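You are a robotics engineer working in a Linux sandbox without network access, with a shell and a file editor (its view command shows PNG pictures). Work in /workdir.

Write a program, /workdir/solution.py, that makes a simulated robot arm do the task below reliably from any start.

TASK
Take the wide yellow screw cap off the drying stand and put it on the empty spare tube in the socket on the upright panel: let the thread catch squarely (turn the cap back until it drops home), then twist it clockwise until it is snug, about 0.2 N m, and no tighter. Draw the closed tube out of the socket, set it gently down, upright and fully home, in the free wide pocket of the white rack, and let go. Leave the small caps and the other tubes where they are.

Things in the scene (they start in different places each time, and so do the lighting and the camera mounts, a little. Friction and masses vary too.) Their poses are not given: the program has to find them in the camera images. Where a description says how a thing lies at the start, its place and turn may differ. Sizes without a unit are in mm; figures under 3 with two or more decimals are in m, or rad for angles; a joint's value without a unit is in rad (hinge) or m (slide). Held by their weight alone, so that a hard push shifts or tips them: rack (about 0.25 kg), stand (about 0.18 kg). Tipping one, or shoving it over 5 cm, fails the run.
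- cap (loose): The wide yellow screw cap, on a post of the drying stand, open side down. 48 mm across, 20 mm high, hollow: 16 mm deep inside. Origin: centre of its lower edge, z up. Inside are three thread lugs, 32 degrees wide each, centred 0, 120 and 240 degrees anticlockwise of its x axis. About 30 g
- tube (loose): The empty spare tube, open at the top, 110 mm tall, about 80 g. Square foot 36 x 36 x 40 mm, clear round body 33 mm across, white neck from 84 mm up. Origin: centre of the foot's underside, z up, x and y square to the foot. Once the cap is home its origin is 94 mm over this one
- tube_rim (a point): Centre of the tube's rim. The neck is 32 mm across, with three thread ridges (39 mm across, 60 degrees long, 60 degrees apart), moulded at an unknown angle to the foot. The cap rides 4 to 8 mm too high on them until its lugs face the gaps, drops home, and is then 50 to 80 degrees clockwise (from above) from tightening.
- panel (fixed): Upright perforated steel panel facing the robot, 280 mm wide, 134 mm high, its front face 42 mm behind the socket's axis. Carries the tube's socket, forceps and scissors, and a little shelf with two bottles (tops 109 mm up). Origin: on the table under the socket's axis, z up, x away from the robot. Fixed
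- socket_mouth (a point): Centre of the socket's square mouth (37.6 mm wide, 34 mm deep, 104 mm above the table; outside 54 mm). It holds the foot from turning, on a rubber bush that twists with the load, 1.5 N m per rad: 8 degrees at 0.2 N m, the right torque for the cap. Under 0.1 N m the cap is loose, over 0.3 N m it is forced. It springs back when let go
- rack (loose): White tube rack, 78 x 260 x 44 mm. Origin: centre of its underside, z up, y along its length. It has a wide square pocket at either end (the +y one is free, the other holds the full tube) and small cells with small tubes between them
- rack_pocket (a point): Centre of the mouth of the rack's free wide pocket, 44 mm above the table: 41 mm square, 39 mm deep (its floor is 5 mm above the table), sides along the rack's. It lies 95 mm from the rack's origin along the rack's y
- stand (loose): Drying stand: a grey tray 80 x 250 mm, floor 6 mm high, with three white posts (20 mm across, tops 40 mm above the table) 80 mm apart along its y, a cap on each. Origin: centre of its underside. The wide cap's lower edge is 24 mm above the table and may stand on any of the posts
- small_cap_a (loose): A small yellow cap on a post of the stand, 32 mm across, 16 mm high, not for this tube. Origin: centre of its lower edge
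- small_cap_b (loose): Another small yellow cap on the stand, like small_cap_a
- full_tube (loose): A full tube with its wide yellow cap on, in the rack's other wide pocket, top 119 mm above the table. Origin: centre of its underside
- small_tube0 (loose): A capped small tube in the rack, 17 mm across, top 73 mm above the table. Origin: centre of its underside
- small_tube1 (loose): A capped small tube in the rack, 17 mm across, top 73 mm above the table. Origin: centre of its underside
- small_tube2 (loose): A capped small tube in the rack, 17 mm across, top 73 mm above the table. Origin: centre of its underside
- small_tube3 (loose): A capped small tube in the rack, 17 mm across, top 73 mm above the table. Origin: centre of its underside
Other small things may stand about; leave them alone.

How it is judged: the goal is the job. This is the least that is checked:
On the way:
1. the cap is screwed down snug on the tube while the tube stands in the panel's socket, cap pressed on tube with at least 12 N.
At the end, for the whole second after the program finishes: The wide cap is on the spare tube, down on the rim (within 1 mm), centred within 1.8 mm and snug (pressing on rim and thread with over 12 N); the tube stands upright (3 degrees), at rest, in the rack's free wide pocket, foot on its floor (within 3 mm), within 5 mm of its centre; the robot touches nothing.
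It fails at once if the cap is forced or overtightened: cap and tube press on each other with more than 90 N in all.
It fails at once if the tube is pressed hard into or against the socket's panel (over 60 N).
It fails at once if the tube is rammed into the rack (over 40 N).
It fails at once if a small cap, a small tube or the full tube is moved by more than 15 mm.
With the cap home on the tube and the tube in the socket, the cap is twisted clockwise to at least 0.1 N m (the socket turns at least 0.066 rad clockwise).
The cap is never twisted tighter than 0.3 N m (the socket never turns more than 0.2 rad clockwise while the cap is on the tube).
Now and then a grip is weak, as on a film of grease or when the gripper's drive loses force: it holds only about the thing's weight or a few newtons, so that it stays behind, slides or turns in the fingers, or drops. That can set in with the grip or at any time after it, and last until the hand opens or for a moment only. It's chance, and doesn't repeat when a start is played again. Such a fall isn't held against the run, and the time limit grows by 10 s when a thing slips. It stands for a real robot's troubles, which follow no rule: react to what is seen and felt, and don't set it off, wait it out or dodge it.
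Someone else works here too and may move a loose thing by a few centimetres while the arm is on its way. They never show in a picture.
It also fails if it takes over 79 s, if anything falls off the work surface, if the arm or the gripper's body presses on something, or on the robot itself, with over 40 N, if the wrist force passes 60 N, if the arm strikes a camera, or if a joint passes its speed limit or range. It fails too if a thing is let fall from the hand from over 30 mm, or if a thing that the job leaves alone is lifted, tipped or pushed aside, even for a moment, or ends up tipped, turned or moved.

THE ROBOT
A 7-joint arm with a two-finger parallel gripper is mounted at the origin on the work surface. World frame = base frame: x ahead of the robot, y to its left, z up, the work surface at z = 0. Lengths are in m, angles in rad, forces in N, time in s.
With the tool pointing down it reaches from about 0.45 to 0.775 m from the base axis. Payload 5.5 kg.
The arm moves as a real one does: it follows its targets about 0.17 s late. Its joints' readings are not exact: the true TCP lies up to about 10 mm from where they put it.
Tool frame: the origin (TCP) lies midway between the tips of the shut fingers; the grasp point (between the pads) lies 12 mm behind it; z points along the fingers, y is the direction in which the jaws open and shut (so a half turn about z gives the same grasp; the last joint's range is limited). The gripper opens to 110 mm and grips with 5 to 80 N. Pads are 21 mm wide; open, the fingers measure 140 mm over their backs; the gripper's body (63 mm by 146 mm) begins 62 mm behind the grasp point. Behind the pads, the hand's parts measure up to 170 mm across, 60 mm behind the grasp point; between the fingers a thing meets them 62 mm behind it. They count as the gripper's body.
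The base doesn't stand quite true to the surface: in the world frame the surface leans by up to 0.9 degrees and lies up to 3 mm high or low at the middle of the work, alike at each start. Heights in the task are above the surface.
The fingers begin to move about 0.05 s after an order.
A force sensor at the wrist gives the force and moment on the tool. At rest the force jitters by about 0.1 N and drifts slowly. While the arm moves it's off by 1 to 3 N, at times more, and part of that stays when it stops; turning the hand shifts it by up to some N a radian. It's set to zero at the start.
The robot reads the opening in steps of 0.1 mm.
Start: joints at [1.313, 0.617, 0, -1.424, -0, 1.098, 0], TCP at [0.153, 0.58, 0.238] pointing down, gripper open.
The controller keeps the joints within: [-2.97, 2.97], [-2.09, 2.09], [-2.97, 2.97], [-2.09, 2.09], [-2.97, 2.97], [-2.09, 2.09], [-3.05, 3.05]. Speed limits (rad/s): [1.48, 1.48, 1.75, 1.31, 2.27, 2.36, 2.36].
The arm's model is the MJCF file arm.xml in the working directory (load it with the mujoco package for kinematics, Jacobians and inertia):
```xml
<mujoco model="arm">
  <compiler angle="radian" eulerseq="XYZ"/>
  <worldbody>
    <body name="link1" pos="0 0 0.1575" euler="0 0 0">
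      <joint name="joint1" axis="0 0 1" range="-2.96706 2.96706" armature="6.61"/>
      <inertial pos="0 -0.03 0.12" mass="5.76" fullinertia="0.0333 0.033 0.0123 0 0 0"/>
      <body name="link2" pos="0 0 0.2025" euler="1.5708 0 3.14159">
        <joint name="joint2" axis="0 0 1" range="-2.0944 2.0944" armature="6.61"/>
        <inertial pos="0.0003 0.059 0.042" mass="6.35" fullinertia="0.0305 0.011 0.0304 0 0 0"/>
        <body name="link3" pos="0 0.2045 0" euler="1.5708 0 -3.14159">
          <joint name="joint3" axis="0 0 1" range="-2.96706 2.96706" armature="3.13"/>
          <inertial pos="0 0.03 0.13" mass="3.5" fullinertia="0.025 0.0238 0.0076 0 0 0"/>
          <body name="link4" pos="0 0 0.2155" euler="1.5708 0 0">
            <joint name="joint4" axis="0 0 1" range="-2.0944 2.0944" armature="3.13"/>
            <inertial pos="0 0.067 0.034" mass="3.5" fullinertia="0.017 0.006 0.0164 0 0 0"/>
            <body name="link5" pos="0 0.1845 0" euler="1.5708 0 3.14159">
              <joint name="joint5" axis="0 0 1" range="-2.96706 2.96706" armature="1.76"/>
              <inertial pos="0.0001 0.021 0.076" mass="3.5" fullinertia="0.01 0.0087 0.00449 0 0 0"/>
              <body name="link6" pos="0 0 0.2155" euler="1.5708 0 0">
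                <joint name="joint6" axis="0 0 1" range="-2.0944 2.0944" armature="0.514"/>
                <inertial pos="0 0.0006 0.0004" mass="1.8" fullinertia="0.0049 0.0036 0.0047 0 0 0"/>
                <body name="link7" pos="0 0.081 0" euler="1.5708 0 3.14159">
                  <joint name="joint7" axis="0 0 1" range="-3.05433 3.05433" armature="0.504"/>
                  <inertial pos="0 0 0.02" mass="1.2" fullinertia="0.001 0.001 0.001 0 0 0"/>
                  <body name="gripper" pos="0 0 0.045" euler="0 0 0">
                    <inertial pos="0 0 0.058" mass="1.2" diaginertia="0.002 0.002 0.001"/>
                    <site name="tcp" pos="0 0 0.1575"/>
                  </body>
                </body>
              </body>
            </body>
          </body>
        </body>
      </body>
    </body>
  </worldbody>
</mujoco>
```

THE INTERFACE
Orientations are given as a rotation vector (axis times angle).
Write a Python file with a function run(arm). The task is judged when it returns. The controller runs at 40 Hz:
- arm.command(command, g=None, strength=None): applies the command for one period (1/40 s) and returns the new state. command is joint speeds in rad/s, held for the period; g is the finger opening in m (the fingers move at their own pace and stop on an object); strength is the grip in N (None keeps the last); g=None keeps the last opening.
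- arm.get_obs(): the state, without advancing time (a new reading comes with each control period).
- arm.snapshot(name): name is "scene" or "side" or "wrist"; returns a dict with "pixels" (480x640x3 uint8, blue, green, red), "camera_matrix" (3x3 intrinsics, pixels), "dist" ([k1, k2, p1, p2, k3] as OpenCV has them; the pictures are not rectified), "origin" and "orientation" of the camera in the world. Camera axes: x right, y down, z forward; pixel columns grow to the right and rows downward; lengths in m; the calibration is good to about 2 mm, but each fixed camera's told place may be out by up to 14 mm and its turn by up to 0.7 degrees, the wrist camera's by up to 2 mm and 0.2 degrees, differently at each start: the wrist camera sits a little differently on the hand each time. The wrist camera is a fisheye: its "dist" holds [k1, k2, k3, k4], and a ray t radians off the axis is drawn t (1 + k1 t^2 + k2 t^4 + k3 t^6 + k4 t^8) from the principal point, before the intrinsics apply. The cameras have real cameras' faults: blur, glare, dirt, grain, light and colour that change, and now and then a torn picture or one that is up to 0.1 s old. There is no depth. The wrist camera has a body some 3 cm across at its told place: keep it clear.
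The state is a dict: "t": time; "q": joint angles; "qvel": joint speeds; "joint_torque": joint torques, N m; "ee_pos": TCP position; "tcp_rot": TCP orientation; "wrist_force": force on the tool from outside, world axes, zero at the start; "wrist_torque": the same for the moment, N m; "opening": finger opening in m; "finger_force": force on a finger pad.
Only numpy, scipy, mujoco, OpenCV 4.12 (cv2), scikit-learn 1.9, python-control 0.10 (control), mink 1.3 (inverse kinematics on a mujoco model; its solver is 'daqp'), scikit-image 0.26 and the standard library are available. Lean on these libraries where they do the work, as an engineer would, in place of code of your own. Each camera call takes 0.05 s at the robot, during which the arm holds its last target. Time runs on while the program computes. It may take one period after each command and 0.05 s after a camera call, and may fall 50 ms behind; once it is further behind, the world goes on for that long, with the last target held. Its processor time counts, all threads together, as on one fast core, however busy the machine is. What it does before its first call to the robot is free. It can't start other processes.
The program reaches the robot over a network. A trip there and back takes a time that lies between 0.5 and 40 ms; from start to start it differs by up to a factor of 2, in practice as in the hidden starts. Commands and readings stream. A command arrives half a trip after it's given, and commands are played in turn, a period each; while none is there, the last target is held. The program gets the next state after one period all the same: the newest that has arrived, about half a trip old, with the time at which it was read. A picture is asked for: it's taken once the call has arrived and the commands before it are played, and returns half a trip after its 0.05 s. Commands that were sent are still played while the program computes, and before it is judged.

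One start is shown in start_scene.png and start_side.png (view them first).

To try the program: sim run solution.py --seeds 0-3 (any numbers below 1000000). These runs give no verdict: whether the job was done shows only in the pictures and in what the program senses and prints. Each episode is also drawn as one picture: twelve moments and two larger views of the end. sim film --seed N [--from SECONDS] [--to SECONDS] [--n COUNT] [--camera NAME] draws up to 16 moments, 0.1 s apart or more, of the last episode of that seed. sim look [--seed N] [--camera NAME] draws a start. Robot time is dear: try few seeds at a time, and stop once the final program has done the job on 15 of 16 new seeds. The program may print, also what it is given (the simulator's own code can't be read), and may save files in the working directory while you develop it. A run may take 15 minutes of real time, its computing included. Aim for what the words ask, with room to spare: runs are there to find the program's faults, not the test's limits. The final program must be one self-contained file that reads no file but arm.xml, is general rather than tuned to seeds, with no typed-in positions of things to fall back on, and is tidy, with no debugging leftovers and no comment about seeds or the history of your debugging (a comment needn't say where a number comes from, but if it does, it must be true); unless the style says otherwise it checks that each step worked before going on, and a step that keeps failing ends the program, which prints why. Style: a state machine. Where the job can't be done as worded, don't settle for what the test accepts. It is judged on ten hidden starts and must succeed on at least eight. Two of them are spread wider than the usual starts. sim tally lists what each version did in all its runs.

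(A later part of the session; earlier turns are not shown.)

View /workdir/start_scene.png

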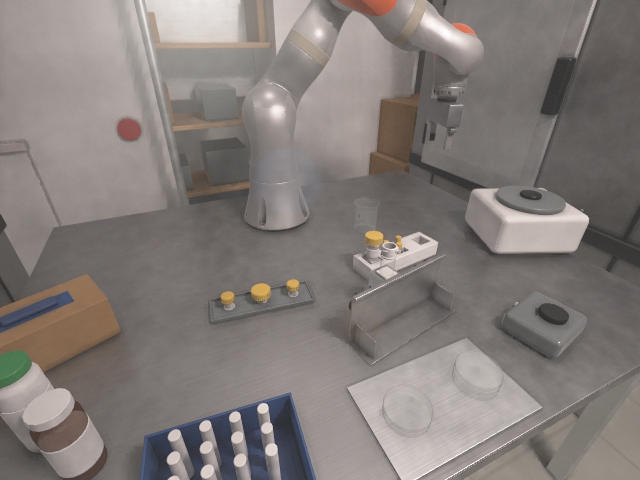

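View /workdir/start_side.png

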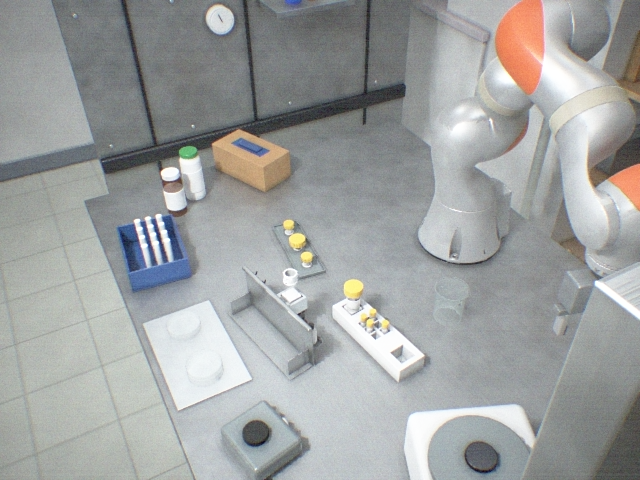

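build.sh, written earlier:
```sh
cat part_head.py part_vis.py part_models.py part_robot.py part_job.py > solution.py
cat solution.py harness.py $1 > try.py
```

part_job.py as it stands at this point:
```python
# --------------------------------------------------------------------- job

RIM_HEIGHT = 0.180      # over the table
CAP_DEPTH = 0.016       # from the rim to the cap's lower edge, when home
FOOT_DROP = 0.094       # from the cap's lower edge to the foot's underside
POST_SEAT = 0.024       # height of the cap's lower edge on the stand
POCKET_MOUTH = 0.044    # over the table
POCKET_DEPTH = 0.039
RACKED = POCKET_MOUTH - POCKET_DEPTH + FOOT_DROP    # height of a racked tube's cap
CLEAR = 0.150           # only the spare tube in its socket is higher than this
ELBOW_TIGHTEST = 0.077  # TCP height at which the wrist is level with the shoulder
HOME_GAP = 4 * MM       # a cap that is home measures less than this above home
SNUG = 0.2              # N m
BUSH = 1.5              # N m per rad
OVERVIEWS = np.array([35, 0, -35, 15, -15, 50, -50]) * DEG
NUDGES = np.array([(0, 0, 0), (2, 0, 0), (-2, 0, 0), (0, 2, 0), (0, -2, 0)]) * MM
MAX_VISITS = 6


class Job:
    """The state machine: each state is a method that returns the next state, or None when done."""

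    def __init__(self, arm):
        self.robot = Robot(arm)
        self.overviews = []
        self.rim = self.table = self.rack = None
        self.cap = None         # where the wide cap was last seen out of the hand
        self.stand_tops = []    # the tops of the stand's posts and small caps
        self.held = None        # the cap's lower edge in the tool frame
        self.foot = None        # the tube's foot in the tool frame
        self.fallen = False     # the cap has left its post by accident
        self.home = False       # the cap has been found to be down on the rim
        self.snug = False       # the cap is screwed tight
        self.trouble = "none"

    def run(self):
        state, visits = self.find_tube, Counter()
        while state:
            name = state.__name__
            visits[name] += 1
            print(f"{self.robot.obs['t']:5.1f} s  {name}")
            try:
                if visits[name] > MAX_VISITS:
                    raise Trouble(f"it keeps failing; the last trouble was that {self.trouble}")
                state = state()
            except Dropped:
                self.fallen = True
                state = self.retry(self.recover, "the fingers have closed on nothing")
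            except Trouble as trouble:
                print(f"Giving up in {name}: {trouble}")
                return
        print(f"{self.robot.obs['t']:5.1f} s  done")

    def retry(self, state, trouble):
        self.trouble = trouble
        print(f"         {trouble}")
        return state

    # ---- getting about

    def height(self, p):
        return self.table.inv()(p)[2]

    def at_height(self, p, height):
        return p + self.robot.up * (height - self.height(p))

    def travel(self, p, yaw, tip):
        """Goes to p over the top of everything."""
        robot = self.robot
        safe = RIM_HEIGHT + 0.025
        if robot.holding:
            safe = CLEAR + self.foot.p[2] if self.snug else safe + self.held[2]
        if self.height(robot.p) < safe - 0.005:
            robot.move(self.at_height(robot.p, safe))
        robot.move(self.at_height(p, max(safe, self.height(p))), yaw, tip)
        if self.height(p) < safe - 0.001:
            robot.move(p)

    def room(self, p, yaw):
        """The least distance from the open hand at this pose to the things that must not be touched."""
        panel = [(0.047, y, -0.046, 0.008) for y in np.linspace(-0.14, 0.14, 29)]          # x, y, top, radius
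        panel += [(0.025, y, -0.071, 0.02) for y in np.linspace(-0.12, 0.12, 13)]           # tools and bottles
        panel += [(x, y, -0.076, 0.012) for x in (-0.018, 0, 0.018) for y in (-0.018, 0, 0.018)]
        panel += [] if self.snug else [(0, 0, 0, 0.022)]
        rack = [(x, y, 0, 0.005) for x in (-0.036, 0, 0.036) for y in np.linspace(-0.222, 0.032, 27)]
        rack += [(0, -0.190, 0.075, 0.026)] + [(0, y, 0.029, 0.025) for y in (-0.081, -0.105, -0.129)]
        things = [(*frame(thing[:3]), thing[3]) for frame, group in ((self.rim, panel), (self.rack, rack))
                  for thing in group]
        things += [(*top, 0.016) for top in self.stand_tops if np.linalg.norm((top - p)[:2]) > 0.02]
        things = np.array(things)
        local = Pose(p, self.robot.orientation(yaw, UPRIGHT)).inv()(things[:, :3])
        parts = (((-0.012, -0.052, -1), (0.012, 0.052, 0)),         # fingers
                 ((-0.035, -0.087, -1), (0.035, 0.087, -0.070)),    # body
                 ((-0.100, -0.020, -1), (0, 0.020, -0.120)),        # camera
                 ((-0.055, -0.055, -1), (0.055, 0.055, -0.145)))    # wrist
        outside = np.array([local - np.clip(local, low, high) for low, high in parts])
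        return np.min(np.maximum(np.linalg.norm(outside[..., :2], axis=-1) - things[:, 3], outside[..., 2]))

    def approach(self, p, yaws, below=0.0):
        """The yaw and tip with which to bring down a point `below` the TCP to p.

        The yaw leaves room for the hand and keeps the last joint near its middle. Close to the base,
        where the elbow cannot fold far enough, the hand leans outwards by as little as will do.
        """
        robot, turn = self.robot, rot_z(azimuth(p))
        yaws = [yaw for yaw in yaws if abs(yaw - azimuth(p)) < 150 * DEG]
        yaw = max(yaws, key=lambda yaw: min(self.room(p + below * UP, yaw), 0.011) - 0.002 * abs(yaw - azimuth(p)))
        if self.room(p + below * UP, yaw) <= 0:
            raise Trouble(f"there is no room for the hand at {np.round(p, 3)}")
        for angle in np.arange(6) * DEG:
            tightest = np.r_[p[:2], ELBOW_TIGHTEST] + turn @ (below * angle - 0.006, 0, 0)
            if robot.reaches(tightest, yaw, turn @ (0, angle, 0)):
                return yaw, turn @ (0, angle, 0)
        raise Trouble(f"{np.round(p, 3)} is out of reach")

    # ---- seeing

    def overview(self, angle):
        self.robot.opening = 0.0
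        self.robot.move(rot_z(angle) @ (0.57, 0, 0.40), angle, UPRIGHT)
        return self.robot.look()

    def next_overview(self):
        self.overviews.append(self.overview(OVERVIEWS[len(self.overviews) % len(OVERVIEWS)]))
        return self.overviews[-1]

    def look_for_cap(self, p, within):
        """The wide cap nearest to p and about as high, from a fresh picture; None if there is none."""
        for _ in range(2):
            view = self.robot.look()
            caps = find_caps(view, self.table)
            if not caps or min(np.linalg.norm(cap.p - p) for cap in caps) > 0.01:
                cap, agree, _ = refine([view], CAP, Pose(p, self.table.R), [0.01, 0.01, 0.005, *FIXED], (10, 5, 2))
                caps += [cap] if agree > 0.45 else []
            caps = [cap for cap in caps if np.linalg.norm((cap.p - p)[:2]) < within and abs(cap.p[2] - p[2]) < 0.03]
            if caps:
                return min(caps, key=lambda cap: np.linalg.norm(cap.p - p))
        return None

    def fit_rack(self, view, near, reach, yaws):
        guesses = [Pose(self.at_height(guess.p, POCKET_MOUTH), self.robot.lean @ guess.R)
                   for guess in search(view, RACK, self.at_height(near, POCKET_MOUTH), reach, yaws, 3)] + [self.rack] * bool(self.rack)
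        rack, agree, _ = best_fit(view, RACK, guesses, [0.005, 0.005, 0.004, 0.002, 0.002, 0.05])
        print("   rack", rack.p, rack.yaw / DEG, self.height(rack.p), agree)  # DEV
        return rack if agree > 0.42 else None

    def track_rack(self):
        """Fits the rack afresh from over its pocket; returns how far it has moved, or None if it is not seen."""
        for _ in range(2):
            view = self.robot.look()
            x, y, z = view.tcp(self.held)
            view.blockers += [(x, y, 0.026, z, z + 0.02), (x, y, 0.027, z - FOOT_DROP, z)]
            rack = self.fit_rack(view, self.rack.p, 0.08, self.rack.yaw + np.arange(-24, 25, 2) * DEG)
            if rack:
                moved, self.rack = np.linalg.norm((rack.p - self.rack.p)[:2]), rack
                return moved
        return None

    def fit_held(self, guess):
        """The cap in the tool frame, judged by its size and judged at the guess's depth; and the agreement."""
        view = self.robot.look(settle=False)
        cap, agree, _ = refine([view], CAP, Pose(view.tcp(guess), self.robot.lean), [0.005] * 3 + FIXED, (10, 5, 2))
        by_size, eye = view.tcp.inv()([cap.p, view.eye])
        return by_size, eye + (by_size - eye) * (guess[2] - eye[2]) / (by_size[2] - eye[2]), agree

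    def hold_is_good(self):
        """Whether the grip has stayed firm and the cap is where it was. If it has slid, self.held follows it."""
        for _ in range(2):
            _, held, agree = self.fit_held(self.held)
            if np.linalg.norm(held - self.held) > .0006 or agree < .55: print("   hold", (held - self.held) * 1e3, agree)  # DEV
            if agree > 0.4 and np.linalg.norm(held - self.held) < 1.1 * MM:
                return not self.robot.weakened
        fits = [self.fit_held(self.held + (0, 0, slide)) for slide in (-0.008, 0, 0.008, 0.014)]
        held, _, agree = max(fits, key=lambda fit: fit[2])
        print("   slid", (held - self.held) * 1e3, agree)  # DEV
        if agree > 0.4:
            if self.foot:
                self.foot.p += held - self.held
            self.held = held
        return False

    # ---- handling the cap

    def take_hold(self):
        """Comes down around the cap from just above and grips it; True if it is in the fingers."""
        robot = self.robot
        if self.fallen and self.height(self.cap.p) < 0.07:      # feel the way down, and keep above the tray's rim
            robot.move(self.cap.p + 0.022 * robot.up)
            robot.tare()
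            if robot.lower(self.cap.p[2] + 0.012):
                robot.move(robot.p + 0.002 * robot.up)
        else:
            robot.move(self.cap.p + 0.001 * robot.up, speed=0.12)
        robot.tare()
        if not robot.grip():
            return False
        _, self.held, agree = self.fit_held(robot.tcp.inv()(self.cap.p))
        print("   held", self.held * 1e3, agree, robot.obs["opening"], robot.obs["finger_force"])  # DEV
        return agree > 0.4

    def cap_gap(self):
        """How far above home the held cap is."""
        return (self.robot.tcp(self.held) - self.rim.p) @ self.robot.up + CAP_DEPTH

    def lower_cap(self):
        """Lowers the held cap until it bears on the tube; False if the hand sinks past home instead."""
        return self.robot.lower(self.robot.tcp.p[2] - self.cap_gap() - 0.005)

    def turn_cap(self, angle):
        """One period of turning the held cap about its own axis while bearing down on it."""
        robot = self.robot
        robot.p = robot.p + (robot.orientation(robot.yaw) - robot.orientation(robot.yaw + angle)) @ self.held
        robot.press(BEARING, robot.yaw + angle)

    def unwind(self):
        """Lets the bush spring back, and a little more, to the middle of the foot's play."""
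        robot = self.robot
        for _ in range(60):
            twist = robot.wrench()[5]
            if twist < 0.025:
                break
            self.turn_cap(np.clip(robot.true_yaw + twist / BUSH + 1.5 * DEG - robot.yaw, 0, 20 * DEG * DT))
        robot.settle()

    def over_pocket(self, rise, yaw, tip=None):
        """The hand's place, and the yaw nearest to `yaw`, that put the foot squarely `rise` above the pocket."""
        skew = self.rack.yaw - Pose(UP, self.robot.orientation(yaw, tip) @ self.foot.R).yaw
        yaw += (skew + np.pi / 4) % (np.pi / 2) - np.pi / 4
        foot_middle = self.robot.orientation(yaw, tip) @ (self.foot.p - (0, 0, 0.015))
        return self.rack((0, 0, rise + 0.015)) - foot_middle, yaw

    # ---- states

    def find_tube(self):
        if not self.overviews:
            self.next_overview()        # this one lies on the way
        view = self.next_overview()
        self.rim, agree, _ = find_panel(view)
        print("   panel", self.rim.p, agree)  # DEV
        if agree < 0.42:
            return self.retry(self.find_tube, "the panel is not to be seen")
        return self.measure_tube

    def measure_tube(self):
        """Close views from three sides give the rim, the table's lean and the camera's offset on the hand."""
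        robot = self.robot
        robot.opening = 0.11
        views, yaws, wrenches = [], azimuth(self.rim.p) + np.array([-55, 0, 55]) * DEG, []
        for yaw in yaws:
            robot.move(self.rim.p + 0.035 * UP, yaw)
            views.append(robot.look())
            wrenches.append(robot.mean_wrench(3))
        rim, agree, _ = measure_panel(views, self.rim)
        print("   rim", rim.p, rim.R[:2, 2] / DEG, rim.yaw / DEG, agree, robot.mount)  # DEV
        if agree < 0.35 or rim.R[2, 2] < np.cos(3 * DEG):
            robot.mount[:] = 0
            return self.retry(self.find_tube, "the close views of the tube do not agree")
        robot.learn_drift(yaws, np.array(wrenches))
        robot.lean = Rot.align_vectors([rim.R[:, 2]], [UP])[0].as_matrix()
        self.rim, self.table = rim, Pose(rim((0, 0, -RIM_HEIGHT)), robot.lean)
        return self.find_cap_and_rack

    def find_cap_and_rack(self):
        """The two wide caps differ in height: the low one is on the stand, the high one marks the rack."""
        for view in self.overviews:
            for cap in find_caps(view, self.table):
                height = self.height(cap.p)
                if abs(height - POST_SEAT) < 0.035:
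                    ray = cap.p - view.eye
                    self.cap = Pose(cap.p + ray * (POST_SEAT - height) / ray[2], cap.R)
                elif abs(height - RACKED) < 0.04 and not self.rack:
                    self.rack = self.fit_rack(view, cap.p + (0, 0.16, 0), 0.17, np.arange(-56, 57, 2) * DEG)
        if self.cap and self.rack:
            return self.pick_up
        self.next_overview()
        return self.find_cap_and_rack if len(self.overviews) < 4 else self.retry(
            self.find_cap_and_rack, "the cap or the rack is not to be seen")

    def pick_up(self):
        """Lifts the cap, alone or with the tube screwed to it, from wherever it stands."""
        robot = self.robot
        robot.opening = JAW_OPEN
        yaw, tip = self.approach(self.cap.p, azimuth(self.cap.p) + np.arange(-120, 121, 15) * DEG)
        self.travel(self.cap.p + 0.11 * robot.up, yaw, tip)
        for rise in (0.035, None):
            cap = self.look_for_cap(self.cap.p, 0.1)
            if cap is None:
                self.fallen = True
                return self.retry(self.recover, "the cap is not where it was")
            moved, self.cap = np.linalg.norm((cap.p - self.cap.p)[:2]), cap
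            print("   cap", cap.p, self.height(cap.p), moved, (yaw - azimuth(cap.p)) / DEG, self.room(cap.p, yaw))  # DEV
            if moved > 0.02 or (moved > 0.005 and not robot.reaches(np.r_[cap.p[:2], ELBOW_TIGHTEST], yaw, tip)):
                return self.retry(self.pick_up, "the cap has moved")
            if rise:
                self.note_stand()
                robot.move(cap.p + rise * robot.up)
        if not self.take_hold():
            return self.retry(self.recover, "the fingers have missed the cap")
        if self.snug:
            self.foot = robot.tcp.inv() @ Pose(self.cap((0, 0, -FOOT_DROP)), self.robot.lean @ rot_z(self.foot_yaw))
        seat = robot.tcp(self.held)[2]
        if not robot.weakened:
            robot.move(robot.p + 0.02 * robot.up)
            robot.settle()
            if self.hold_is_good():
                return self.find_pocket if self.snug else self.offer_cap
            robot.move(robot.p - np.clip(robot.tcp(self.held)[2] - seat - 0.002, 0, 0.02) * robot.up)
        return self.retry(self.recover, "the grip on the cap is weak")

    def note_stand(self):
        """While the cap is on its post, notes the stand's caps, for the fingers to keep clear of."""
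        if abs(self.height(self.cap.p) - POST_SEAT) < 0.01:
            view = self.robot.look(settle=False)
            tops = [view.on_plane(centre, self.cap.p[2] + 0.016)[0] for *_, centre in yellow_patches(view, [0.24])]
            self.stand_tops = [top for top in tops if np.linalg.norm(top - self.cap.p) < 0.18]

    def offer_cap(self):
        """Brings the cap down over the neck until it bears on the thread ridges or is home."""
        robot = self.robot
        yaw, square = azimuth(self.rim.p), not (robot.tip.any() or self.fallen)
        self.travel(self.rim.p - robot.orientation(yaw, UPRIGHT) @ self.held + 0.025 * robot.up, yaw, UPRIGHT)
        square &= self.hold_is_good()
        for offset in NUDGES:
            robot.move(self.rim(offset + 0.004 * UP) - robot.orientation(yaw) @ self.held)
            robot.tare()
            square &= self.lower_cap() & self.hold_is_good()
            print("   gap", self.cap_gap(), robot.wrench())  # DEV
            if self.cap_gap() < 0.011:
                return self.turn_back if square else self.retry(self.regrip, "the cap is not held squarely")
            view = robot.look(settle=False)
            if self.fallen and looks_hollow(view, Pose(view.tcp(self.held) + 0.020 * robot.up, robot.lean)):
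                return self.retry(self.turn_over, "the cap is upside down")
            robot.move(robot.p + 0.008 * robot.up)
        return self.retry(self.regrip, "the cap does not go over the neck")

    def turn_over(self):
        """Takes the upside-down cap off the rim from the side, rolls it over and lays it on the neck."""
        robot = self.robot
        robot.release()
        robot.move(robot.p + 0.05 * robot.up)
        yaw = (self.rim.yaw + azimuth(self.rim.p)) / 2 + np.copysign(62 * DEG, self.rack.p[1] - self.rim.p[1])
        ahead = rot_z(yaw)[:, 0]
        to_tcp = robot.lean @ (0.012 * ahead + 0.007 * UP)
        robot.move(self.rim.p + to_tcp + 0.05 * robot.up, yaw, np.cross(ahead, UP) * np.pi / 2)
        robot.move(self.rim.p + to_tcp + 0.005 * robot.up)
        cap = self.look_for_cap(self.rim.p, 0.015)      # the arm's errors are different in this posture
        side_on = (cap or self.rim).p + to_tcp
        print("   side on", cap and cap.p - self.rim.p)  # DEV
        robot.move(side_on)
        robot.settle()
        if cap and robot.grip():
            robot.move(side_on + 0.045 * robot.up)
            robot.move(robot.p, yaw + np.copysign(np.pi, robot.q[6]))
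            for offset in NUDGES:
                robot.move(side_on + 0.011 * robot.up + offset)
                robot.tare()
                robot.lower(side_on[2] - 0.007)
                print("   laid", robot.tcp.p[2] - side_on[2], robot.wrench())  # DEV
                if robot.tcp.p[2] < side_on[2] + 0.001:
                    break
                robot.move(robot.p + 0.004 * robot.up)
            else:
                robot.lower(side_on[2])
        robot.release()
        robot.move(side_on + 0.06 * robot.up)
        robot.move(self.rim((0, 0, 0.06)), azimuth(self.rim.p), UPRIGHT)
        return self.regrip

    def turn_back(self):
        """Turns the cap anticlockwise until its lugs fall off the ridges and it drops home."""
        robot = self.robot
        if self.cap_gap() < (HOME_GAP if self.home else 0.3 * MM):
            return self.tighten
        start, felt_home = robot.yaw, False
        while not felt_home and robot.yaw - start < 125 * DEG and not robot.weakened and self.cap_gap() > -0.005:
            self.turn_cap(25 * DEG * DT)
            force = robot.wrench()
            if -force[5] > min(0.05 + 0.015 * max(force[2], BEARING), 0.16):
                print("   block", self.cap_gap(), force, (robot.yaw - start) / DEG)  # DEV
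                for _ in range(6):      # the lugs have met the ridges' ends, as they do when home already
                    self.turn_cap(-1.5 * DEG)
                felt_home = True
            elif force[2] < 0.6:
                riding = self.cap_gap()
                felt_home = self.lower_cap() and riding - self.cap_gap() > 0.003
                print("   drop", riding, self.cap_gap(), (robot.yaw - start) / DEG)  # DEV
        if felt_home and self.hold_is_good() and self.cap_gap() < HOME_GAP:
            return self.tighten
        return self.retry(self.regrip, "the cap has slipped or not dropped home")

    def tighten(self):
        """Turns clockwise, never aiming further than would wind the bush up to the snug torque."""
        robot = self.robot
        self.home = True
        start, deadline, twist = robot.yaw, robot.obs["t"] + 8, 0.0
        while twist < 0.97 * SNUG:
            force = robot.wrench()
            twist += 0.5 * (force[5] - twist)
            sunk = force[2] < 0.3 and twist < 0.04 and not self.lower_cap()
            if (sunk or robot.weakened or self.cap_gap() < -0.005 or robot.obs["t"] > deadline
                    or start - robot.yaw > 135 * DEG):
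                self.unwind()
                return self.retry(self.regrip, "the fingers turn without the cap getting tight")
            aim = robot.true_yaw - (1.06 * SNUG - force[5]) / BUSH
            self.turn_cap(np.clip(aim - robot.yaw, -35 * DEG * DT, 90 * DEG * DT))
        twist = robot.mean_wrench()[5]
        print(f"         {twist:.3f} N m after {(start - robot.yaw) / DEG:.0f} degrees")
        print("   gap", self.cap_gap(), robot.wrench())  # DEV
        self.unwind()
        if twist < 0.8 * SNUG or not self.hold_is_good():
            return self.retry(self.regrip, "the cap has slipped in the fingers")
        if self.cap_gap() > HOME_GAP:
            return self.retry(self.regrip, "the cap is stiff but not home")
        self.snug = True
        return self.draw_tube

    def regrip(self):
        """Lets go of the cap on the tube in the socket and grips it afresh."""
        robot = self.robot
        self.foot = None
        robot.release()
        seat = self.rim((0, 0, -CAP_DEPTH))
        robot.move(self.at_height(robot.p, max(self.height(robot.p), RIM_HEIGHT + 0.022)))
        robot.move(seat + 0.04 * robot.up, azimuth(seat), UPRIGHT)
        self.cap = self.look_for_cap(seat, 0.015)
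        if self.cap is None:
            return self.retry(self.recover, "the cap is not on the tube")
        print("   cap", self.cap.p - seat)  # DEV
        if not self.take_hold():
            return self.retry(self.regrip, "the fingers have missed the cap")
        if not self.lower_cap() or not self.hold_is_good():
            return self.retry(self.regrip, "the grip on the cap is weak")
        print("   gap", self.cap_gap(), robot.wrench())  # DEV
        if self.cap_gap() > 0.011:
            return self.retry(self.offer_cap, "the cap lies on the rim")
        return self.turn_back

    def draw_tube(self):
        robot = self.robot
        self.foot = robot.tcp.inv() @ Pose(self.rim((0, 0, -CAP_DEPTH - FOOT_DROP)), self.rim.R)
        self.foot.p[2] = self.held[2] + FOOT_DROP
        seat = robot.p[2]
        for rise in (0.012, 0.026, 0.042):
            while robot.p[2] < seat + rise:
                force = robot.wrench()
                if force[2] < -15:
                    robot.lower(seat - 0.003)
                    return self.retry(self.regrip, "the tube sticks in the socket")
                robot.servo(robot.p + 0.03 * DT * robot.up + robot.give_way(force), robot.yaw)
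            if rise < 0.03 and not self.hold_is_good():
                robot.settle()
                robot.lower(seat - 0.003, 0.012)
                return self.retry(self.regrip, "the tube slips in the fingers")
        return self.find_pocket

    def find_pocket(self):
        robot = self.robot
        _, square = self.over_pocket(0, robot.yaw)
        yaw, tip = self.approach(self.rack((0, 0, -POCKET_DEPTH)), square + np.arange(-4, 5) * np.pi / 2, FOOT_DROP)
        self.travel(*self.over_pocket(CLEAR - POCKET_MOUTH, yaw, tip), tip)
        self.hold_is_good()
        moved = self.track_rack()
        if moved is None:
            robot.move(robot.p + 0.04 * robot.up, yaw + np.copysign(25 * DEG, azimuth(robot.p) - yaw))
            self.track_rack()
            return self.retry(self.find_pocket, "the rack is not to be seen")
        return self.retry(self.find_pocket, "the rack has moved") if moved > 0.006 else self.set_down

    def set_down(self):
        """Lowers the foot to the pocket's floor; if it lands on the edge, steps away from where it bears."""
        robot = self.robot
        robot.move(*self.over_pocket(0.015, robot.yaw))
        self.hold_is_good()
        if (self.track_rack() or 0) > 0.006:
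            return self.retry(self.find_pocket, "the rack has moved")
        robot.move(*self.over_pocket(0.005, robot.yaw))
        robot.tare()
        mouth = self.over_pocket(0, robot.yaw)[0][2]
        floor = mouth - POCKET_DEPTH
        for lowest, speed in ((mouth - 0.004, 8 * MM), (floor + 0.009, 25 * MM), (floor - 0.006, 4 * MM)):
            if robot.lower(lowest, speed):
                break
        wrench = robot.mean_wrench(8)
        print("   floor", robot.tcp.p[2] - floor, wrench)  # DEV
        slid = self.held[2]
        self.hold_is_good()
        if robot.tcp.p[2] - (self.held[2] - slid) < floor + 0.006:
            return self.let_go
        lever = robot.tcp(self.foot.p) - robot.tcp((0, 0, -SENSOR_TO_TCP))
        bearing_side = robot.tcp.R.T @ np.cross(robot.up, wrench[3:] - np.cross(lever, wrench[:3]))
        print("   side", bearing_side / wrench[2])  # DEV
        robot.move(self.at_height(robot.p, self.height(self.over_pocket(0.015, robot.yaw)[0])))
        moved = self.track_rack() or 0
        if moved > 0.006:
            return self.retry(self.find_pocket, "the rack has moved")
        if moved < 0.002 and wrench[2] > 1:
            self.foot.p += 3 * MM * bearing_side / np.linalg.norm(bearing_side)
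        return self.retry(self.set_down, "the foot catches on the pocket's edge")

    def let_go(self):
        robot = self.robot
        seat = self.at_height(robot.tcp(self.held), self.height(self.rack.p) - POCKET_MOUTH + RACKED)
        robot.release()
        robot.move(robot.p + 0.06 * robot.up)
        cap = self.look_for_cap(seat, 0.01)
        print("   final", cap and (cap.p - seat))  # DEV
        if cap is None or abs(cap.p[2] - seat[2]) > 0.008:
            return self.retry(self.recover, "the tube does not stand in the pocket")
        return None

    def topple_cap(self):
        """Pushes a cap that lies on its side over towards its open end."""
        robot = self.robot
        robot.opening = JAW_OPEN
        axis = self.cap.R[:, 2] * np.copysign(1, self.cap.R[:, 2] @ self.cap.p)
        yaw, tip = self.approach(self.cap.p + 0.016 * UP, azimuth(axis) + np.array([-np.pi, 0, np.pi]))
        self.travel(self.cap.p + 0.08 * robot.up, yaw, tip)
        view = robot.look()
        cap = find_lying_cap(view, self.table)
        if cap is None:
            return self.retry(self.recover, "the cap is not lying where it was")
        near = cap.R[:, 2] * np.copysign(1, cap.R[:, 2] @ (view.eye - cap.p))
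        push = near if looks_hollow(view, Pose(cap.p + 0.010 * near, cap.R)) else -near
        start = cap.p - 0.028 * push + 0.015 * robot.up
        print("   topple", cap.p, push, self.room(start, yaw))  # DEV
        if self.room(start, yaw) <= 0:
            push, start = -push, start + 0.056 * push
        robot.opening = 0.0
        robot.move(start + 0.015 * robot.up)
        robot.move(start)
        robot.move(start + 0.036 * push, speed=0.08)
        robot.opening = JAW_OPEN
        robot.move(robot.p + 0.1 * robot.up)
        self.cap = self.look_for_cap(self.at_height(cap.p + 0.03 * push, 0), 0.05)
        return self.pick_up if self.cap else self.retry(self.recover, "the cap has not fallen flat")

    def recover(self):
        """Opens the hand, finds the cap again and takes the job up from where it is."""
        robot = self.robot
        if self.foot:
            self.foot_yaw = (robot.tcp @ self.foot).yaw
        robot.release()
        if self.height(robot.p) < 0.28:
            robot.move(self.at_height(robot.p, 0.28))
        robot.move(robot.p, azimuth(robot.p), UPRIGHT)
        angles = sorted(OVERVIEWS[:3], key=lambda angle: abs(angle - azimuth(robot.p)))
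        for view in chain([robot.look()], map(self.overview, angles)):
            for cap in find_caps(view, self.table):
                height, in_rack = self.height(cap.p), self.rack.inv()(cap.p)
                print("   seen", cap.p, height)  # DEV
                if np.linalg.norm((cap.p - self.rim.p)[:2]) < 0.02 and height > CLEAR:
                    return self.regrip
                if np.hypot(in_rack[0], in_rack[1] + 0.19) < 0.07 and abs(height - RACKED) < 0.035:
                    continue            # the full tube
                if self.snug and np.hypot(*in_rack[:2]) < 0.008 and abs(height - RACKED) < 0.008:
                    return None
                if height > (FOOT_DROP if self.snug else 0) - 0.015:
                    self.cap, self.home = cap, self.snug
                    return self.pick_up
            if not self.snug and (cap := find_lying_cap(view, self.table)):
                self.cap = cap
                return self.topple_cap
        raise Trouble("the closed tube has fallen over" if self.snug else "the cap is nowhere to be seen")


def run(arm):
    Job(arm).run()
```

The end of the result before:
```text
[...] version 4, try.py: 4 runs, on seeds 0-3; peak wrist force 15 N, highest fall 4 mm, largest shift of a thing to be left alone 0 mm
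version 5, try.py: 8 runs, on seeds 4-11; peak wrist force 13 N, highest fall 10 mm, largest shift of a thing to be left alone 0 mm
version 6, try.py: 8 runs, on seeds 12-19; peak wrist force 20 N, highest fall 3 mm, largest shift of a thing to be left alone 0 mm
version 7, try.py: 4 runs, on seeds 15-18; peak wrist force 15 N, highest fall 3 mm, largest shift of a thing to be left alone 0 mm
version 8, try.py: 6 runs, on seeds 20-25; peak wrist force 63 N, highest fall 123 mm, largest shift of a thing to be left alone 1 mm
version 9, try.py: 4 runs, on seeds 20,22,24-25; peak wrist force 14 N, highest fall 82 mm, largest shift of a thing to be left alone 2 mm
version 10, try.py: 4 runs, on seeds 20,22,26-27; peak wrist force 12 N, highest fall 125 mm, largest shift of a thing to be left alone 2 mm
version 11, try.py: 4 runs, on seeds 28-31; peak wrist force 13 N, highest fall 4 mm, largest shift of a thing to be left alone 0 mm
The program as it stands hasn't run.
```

```bash
cd /workdir && python - <<'E'
import re
s=open('part_job.py').read()
def rep(a,b):
    global s
    assert s.count(a)==1,(a,s.count(a))
    s=s.replace(a,b)
rep('''    def approach(self, p, yaws, below=0.0):
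        """The yaw and tip with which to bring down a point `below` the TCP to p.

        The yaw leaves room for the hand and keeps the last joint near its middle. Close to the base,
        where the elbow cannot fold far enough, the hand leans outwards by as little as will do.
        """
        robot, turn = self.robot, rot_z(azimuth(p))
        yaws = [yaw for yaw in yaws if abs(yaw - azimuth(p)) < 150 * DEG]
        yaw = max(yaws, key=lambda yaw: min(self.room(p + below * UP, yaw), 0.011) - 0.002 * abs(yaw - azimuth(p)))
''','''    def approach(self, p, yaws, liked, below=0.0):
        """The yaw and tip with which to bring down a point `below` the TCP to p.

        The yaw leaves room for the hand and, given that, is near the liked one. Close to the base,
        where the elbow cannot fold far enough, the hand leans outwards by as little as will do.
        """
        robot, turn = self.robot, rot_z(azimuth(p))
        yaws = [yaw for yaw in yaws if abs(yaw - azimuth(p)) < 150 * DEG]
        yaw = max(yaws, key=lambda yaw: min(self.room(p + below * UP, yaw), 0.011) - 0.002 * abs(yaw - liked))
''')
rep('''        yaw, tip = self.approach(self.cap.p, azimuth(self.cap.p) + np.arange(-120, 121, 15) * DEG)
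''','''        ahead = azimuth(self.cap.p)
        yaw, tip = self.approach(self.cap.p, ahead + np.arange(-120, 121, 15) * DEG, ahead)
''')
rep('''        yaw, tip = self.approach(self.rack((0, 0, -POCKET_DEPTH)), square + np.arange(-4, 5) * np.pi / 2, FOOT_DROP)
''','''        best_view = self.rack.yaw - 30 * DEG        # here the hand hides least of the rack
        yaw, tip = self.approach(self.rack((0, 0, -POCKET_DEPTH)), square + np.arange(-4, 5) * np.pi / 2,
                                 best_view, FOOT_DROP)
''')
rep('''        yaw, tip = self.approach(self.cap.p + 0.016 * UP, azimuth(axis) + np.array([-np.pi, 0, np.pi]))
''','''        yaws = azimuth(axis) + np.array([-np.pi, 0, np.pi])
        yaw, tip = self.approach(self.cap.p + 0.016 * UP, yaws, azimuth(self.cap.p))
''')
rep("if agree < 0.42:\n            return self.retry(self.find_tube","if agree < 0.53:\n            return self.retry(self.find_tube")
rep("if agree < 0.35 or rim.R[2, 2] < np.cos(3 * DEG)","if agree < 0.47 or rim.R[2, 2] < np.cos(2.5 * DEG)")
rep('''        guesses = [Pose(self.at_height(guess.p, POCKET_MOUTH), self.robot.lean @ guess.R)
                   for guess in search(view, RACK, self.at_height(near, POCKET_MOUTH), reach, yaws, 3)] + [self.rack] * bool(self.rack)
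''','''        guesses = [Pose(self.at_height(guess.p, POCKET_MOUTH), self.robot.lean @ guess.R)
                   for guess in search(view, RACK, self.at_height(near, POCKET_MOUTH), reach, yaws, 3)]
        if self.rack:
            guesses.append(self.rack)
''')
rep('''        self.foot = None        # the tube's foot in the tool frame
''','''        self.foot = None        # the tube's foot in the tool frame
        self.foot_yaw = 0.0     # the foot's yaw when the closed tube was last let go
''')
rep('''        slid = self.held[2]
        self.hold_is_good()
        if robot.tcp.p[2] - (self.held[2] - slid) < floor + 0.006:
''','''        held_before = self.held[2]
        self.hold_is_good()
        if robot.tcp.p[2] - (self.held[2] - held_before) < floor + 0.006:
''')
open('part_job.py','w').write(s)
E
sh build.sh; sim run try.py --seeds 29,31,20 2>&1 | tail -150
```

```text
seed 29: ran (35.98 s, 1.32 s of it while the program computed)
  peaks (forces smoothed over 0.04 s; joint_speed as a share of its limit): {'wrist_N': 11.09, 'joint_speed': 0.75}
  printed:
    LOG d/r19554603.pkl
      0.0 s  find_tube
       panel [0.6238 0.1174 0.1853] 0.8189546114748746
      3.5 s  measure_tube
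       rim [0.6237 0.1169 0.1825] [-0.7376 -0.0129] -4.3890081095702875 0.6684811562678122 [0.     0.0005 0.    ]
      8.2 s  find_cap_and_rack
       rack [0.4727 0.4557 0.046 ] -2.0303722203280357 0.045385950285921656 0.8738354526488019
      8.2 s  pick_up
       cap [ 0.5736 -0.1899  0.0306] 0.028862556471825746 0.0045933661658217 0.4287722588712994 0.08784547943699544
       cap [ 0.5723 -0.1904  0.0284] 0.026653577343799768 0.0014483809581683508 0.5131650118498011 0.030084152400833092
       held [0.1497 0.1393 0.9995] 0.6156799384439087 0.047702 39.99995727877831
     14.0 s  offer_cap
       gap 0.007649090824647051 [ 0.0932 -0.3344 -0.1808 -0.0038 -0.0122  0.0087]
     18.6 s  turn_back
       drop 0.007641531329908283 0.0006607805486908477 0.6249999999999993
     20.1 s  tighten
             0.208 N m after 66 degrees
       gap 0.0008066234449542829 [ 0.6143 -1.4879  2.3295 -0.2001 -0.2095  0.2105]
       hold [-0.0124 -0.2617  0.    ] 0.5466521259789241
     23.6 s  draw_tube
     25.1 s  find_pocket
       rack [0.4731 0.4543 0.0431] -2.1987929047828083 0.04248407551428099 0.7674471026931062
     27.1 s  set_down
       rack [0.4733 0.4534 0.0427] -2.2834994019501464 0.04207388923682195 0.7271608111616092
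       floor 0.0009518718906238038 [ 0.3398 -1.1129  4.0034 -0.2144  0.0522  0.0079]
     33.3 s  let_go
       final [ 0.0004 -0.0007  0.0011]
     34.6 s  done
seed 31: ran (41.14 s, 1.43 s of it while the program computed)
  peaks (forces smoothed over 0.04 s; joint_speed as a share of its limit): {'wrist_N': 13.17, 'joint_speed': 0.75}
  printed:
    LOG d/r19554458.pkl
      0.0 s  find_tube
       panel [0.6105 0.0204 0.187 ] 0.7506991437490692
      3.5 s  measure_tube
       rim [0.6068 0.0216 0.184 ] [-1.3592 -0.1464] 0.20676910356935999 0.6249039400605672 [0.0029 0.002  0.    ]
      8.2 s  find_cap_and_rack
       rack [0.501  0.4298 0.045 ] -8.140354532778028 0.042539711047537815 0.8925504804168186
      8.2 s  pick_up
       cap [ 0.3563 -0.2535  0.0264] 0.029080224082752987 0.003859940270212727 0.5044153943755776 0.20653557767641295
       cap [ 0.3554 -0.2535  0.0244] 0.027128880556776605 0.000876066475199997 0.5701877201259985 0.03285791101646543
       held [0.3834 0.0572 0.9986] 0.7822122512072126 0.047702 39.988818471174454
     14.9 s  offer_cap
       gap 0.0029502715996430878 [-0.7252 -0.0363  4.801   0.0295  0.2166 -0.0008]
     20.4 s  turn_back
       drop 0.005559591732209459 -0.001701865557610021 61.87499999999994
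     24.4 s  tighten
             0.207 N m after 75 degrees
       gap -0.0016994785684116553 [ 0.5093 -0.078   2.4699  0.0627 -0.0769  0.2101]
     28.1 s  draw_tube
     29.6 s  find_pocket
       rack [0.501  0.4293 0.0437] -8.443888725804843 0.04126438055061213 0.6976274327112482
     31.8 s  set_down
       rack [0.5009 0.4283 0.0434] -8.419196243797199 0.040934370559628376 0.764836892227715
       floor -0.0005528618641293531 [ 0.2791 -0.8705  3.4768 -0.1817 -0.0287 -0.0025]
     38.4 s  let_go
       final [ 0.0013 -0.0013  0.0001]
     39.6 s  done
seed 20: ran (37.51 s, 1.43 s of it while the program computed)
  peaks (forces smoothed over 0.04 s; joint_speed as a share of its limit): {'wrist_N': 14.44, 'joint_speed': 0.79}
  printed:
    LOG d/r19554451.pkl
      0.0 s  find_tube
       panel [ 0.565  -0.0277  0.1863] 0.7979836294675393
      3.5 s  measure_tube
       rim [ 0.5623 -0.0292  0.1836] [-1.0553 -0.1919] 1.4898470639086823 0.7058275349450998 [0.0014 0.0003 0.    ]
      8.2 s  find_cap_and_rack
       rack [ 0.3751 -0.2224  0.0439] 14.949522459423733 0.044413388379100464 0.9269290951159852
      8.2 s  pick_up
       cap [0.4141 0.251  0.0251] 0.023302693169858474 0.0033396483973874057 -0.3423430266191821 0.12183915899728824
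       cap [0.4141 0.2504 0.0236] 0.021880379494839872 0.0006094020843099462 -0.28010137497108095 0.0333079295013021
       held [-0.2318  0.0048  1.0026] 0.9088918148349356 0.047702 39.999900738475844
     14.2 s  offer_cap
       gap 0.00020498102598985948 [-0.4309  0.2846  4.799  -0.0862  0.1166 -0.0018]
     19.8 s  turn_back
     19.8 s  tighten
             0.198 N m after 92 degrees
       gap 0.0002629475952710056 [ 0.1905 -2.0337  2.2866 -0.5345 -0.0112  0.2046]
     24.0 s  draw_tube
     25.5 s  find_pocket
       rack [ 0.3725 -0.2262  0.0473] 14.783997377248555 0.04788014415396796 0.8067613649750585
     28.3 s  set_down
       rack [ 0.3718 -0.2267  0.0466] 14.720026306692139 0.04725455705980602 0.6398782873587692
       floor 6.86160127139901e-05 [-0.1302  0.1104  2.7524  0.1071  0.0969 -0.0094]
     34.7 s  let_go
       final [-0.0018  0.0007 -0.0037]
     36.0 s  done
seed 20 drawn, picture: /workdir/pics/film_54_20.png
seed 29 drawn, picture: /workdir/pics/film_54_29.png
seed 31 drawn, picture: /workdir/pics/film_54_31.png
3 run
```

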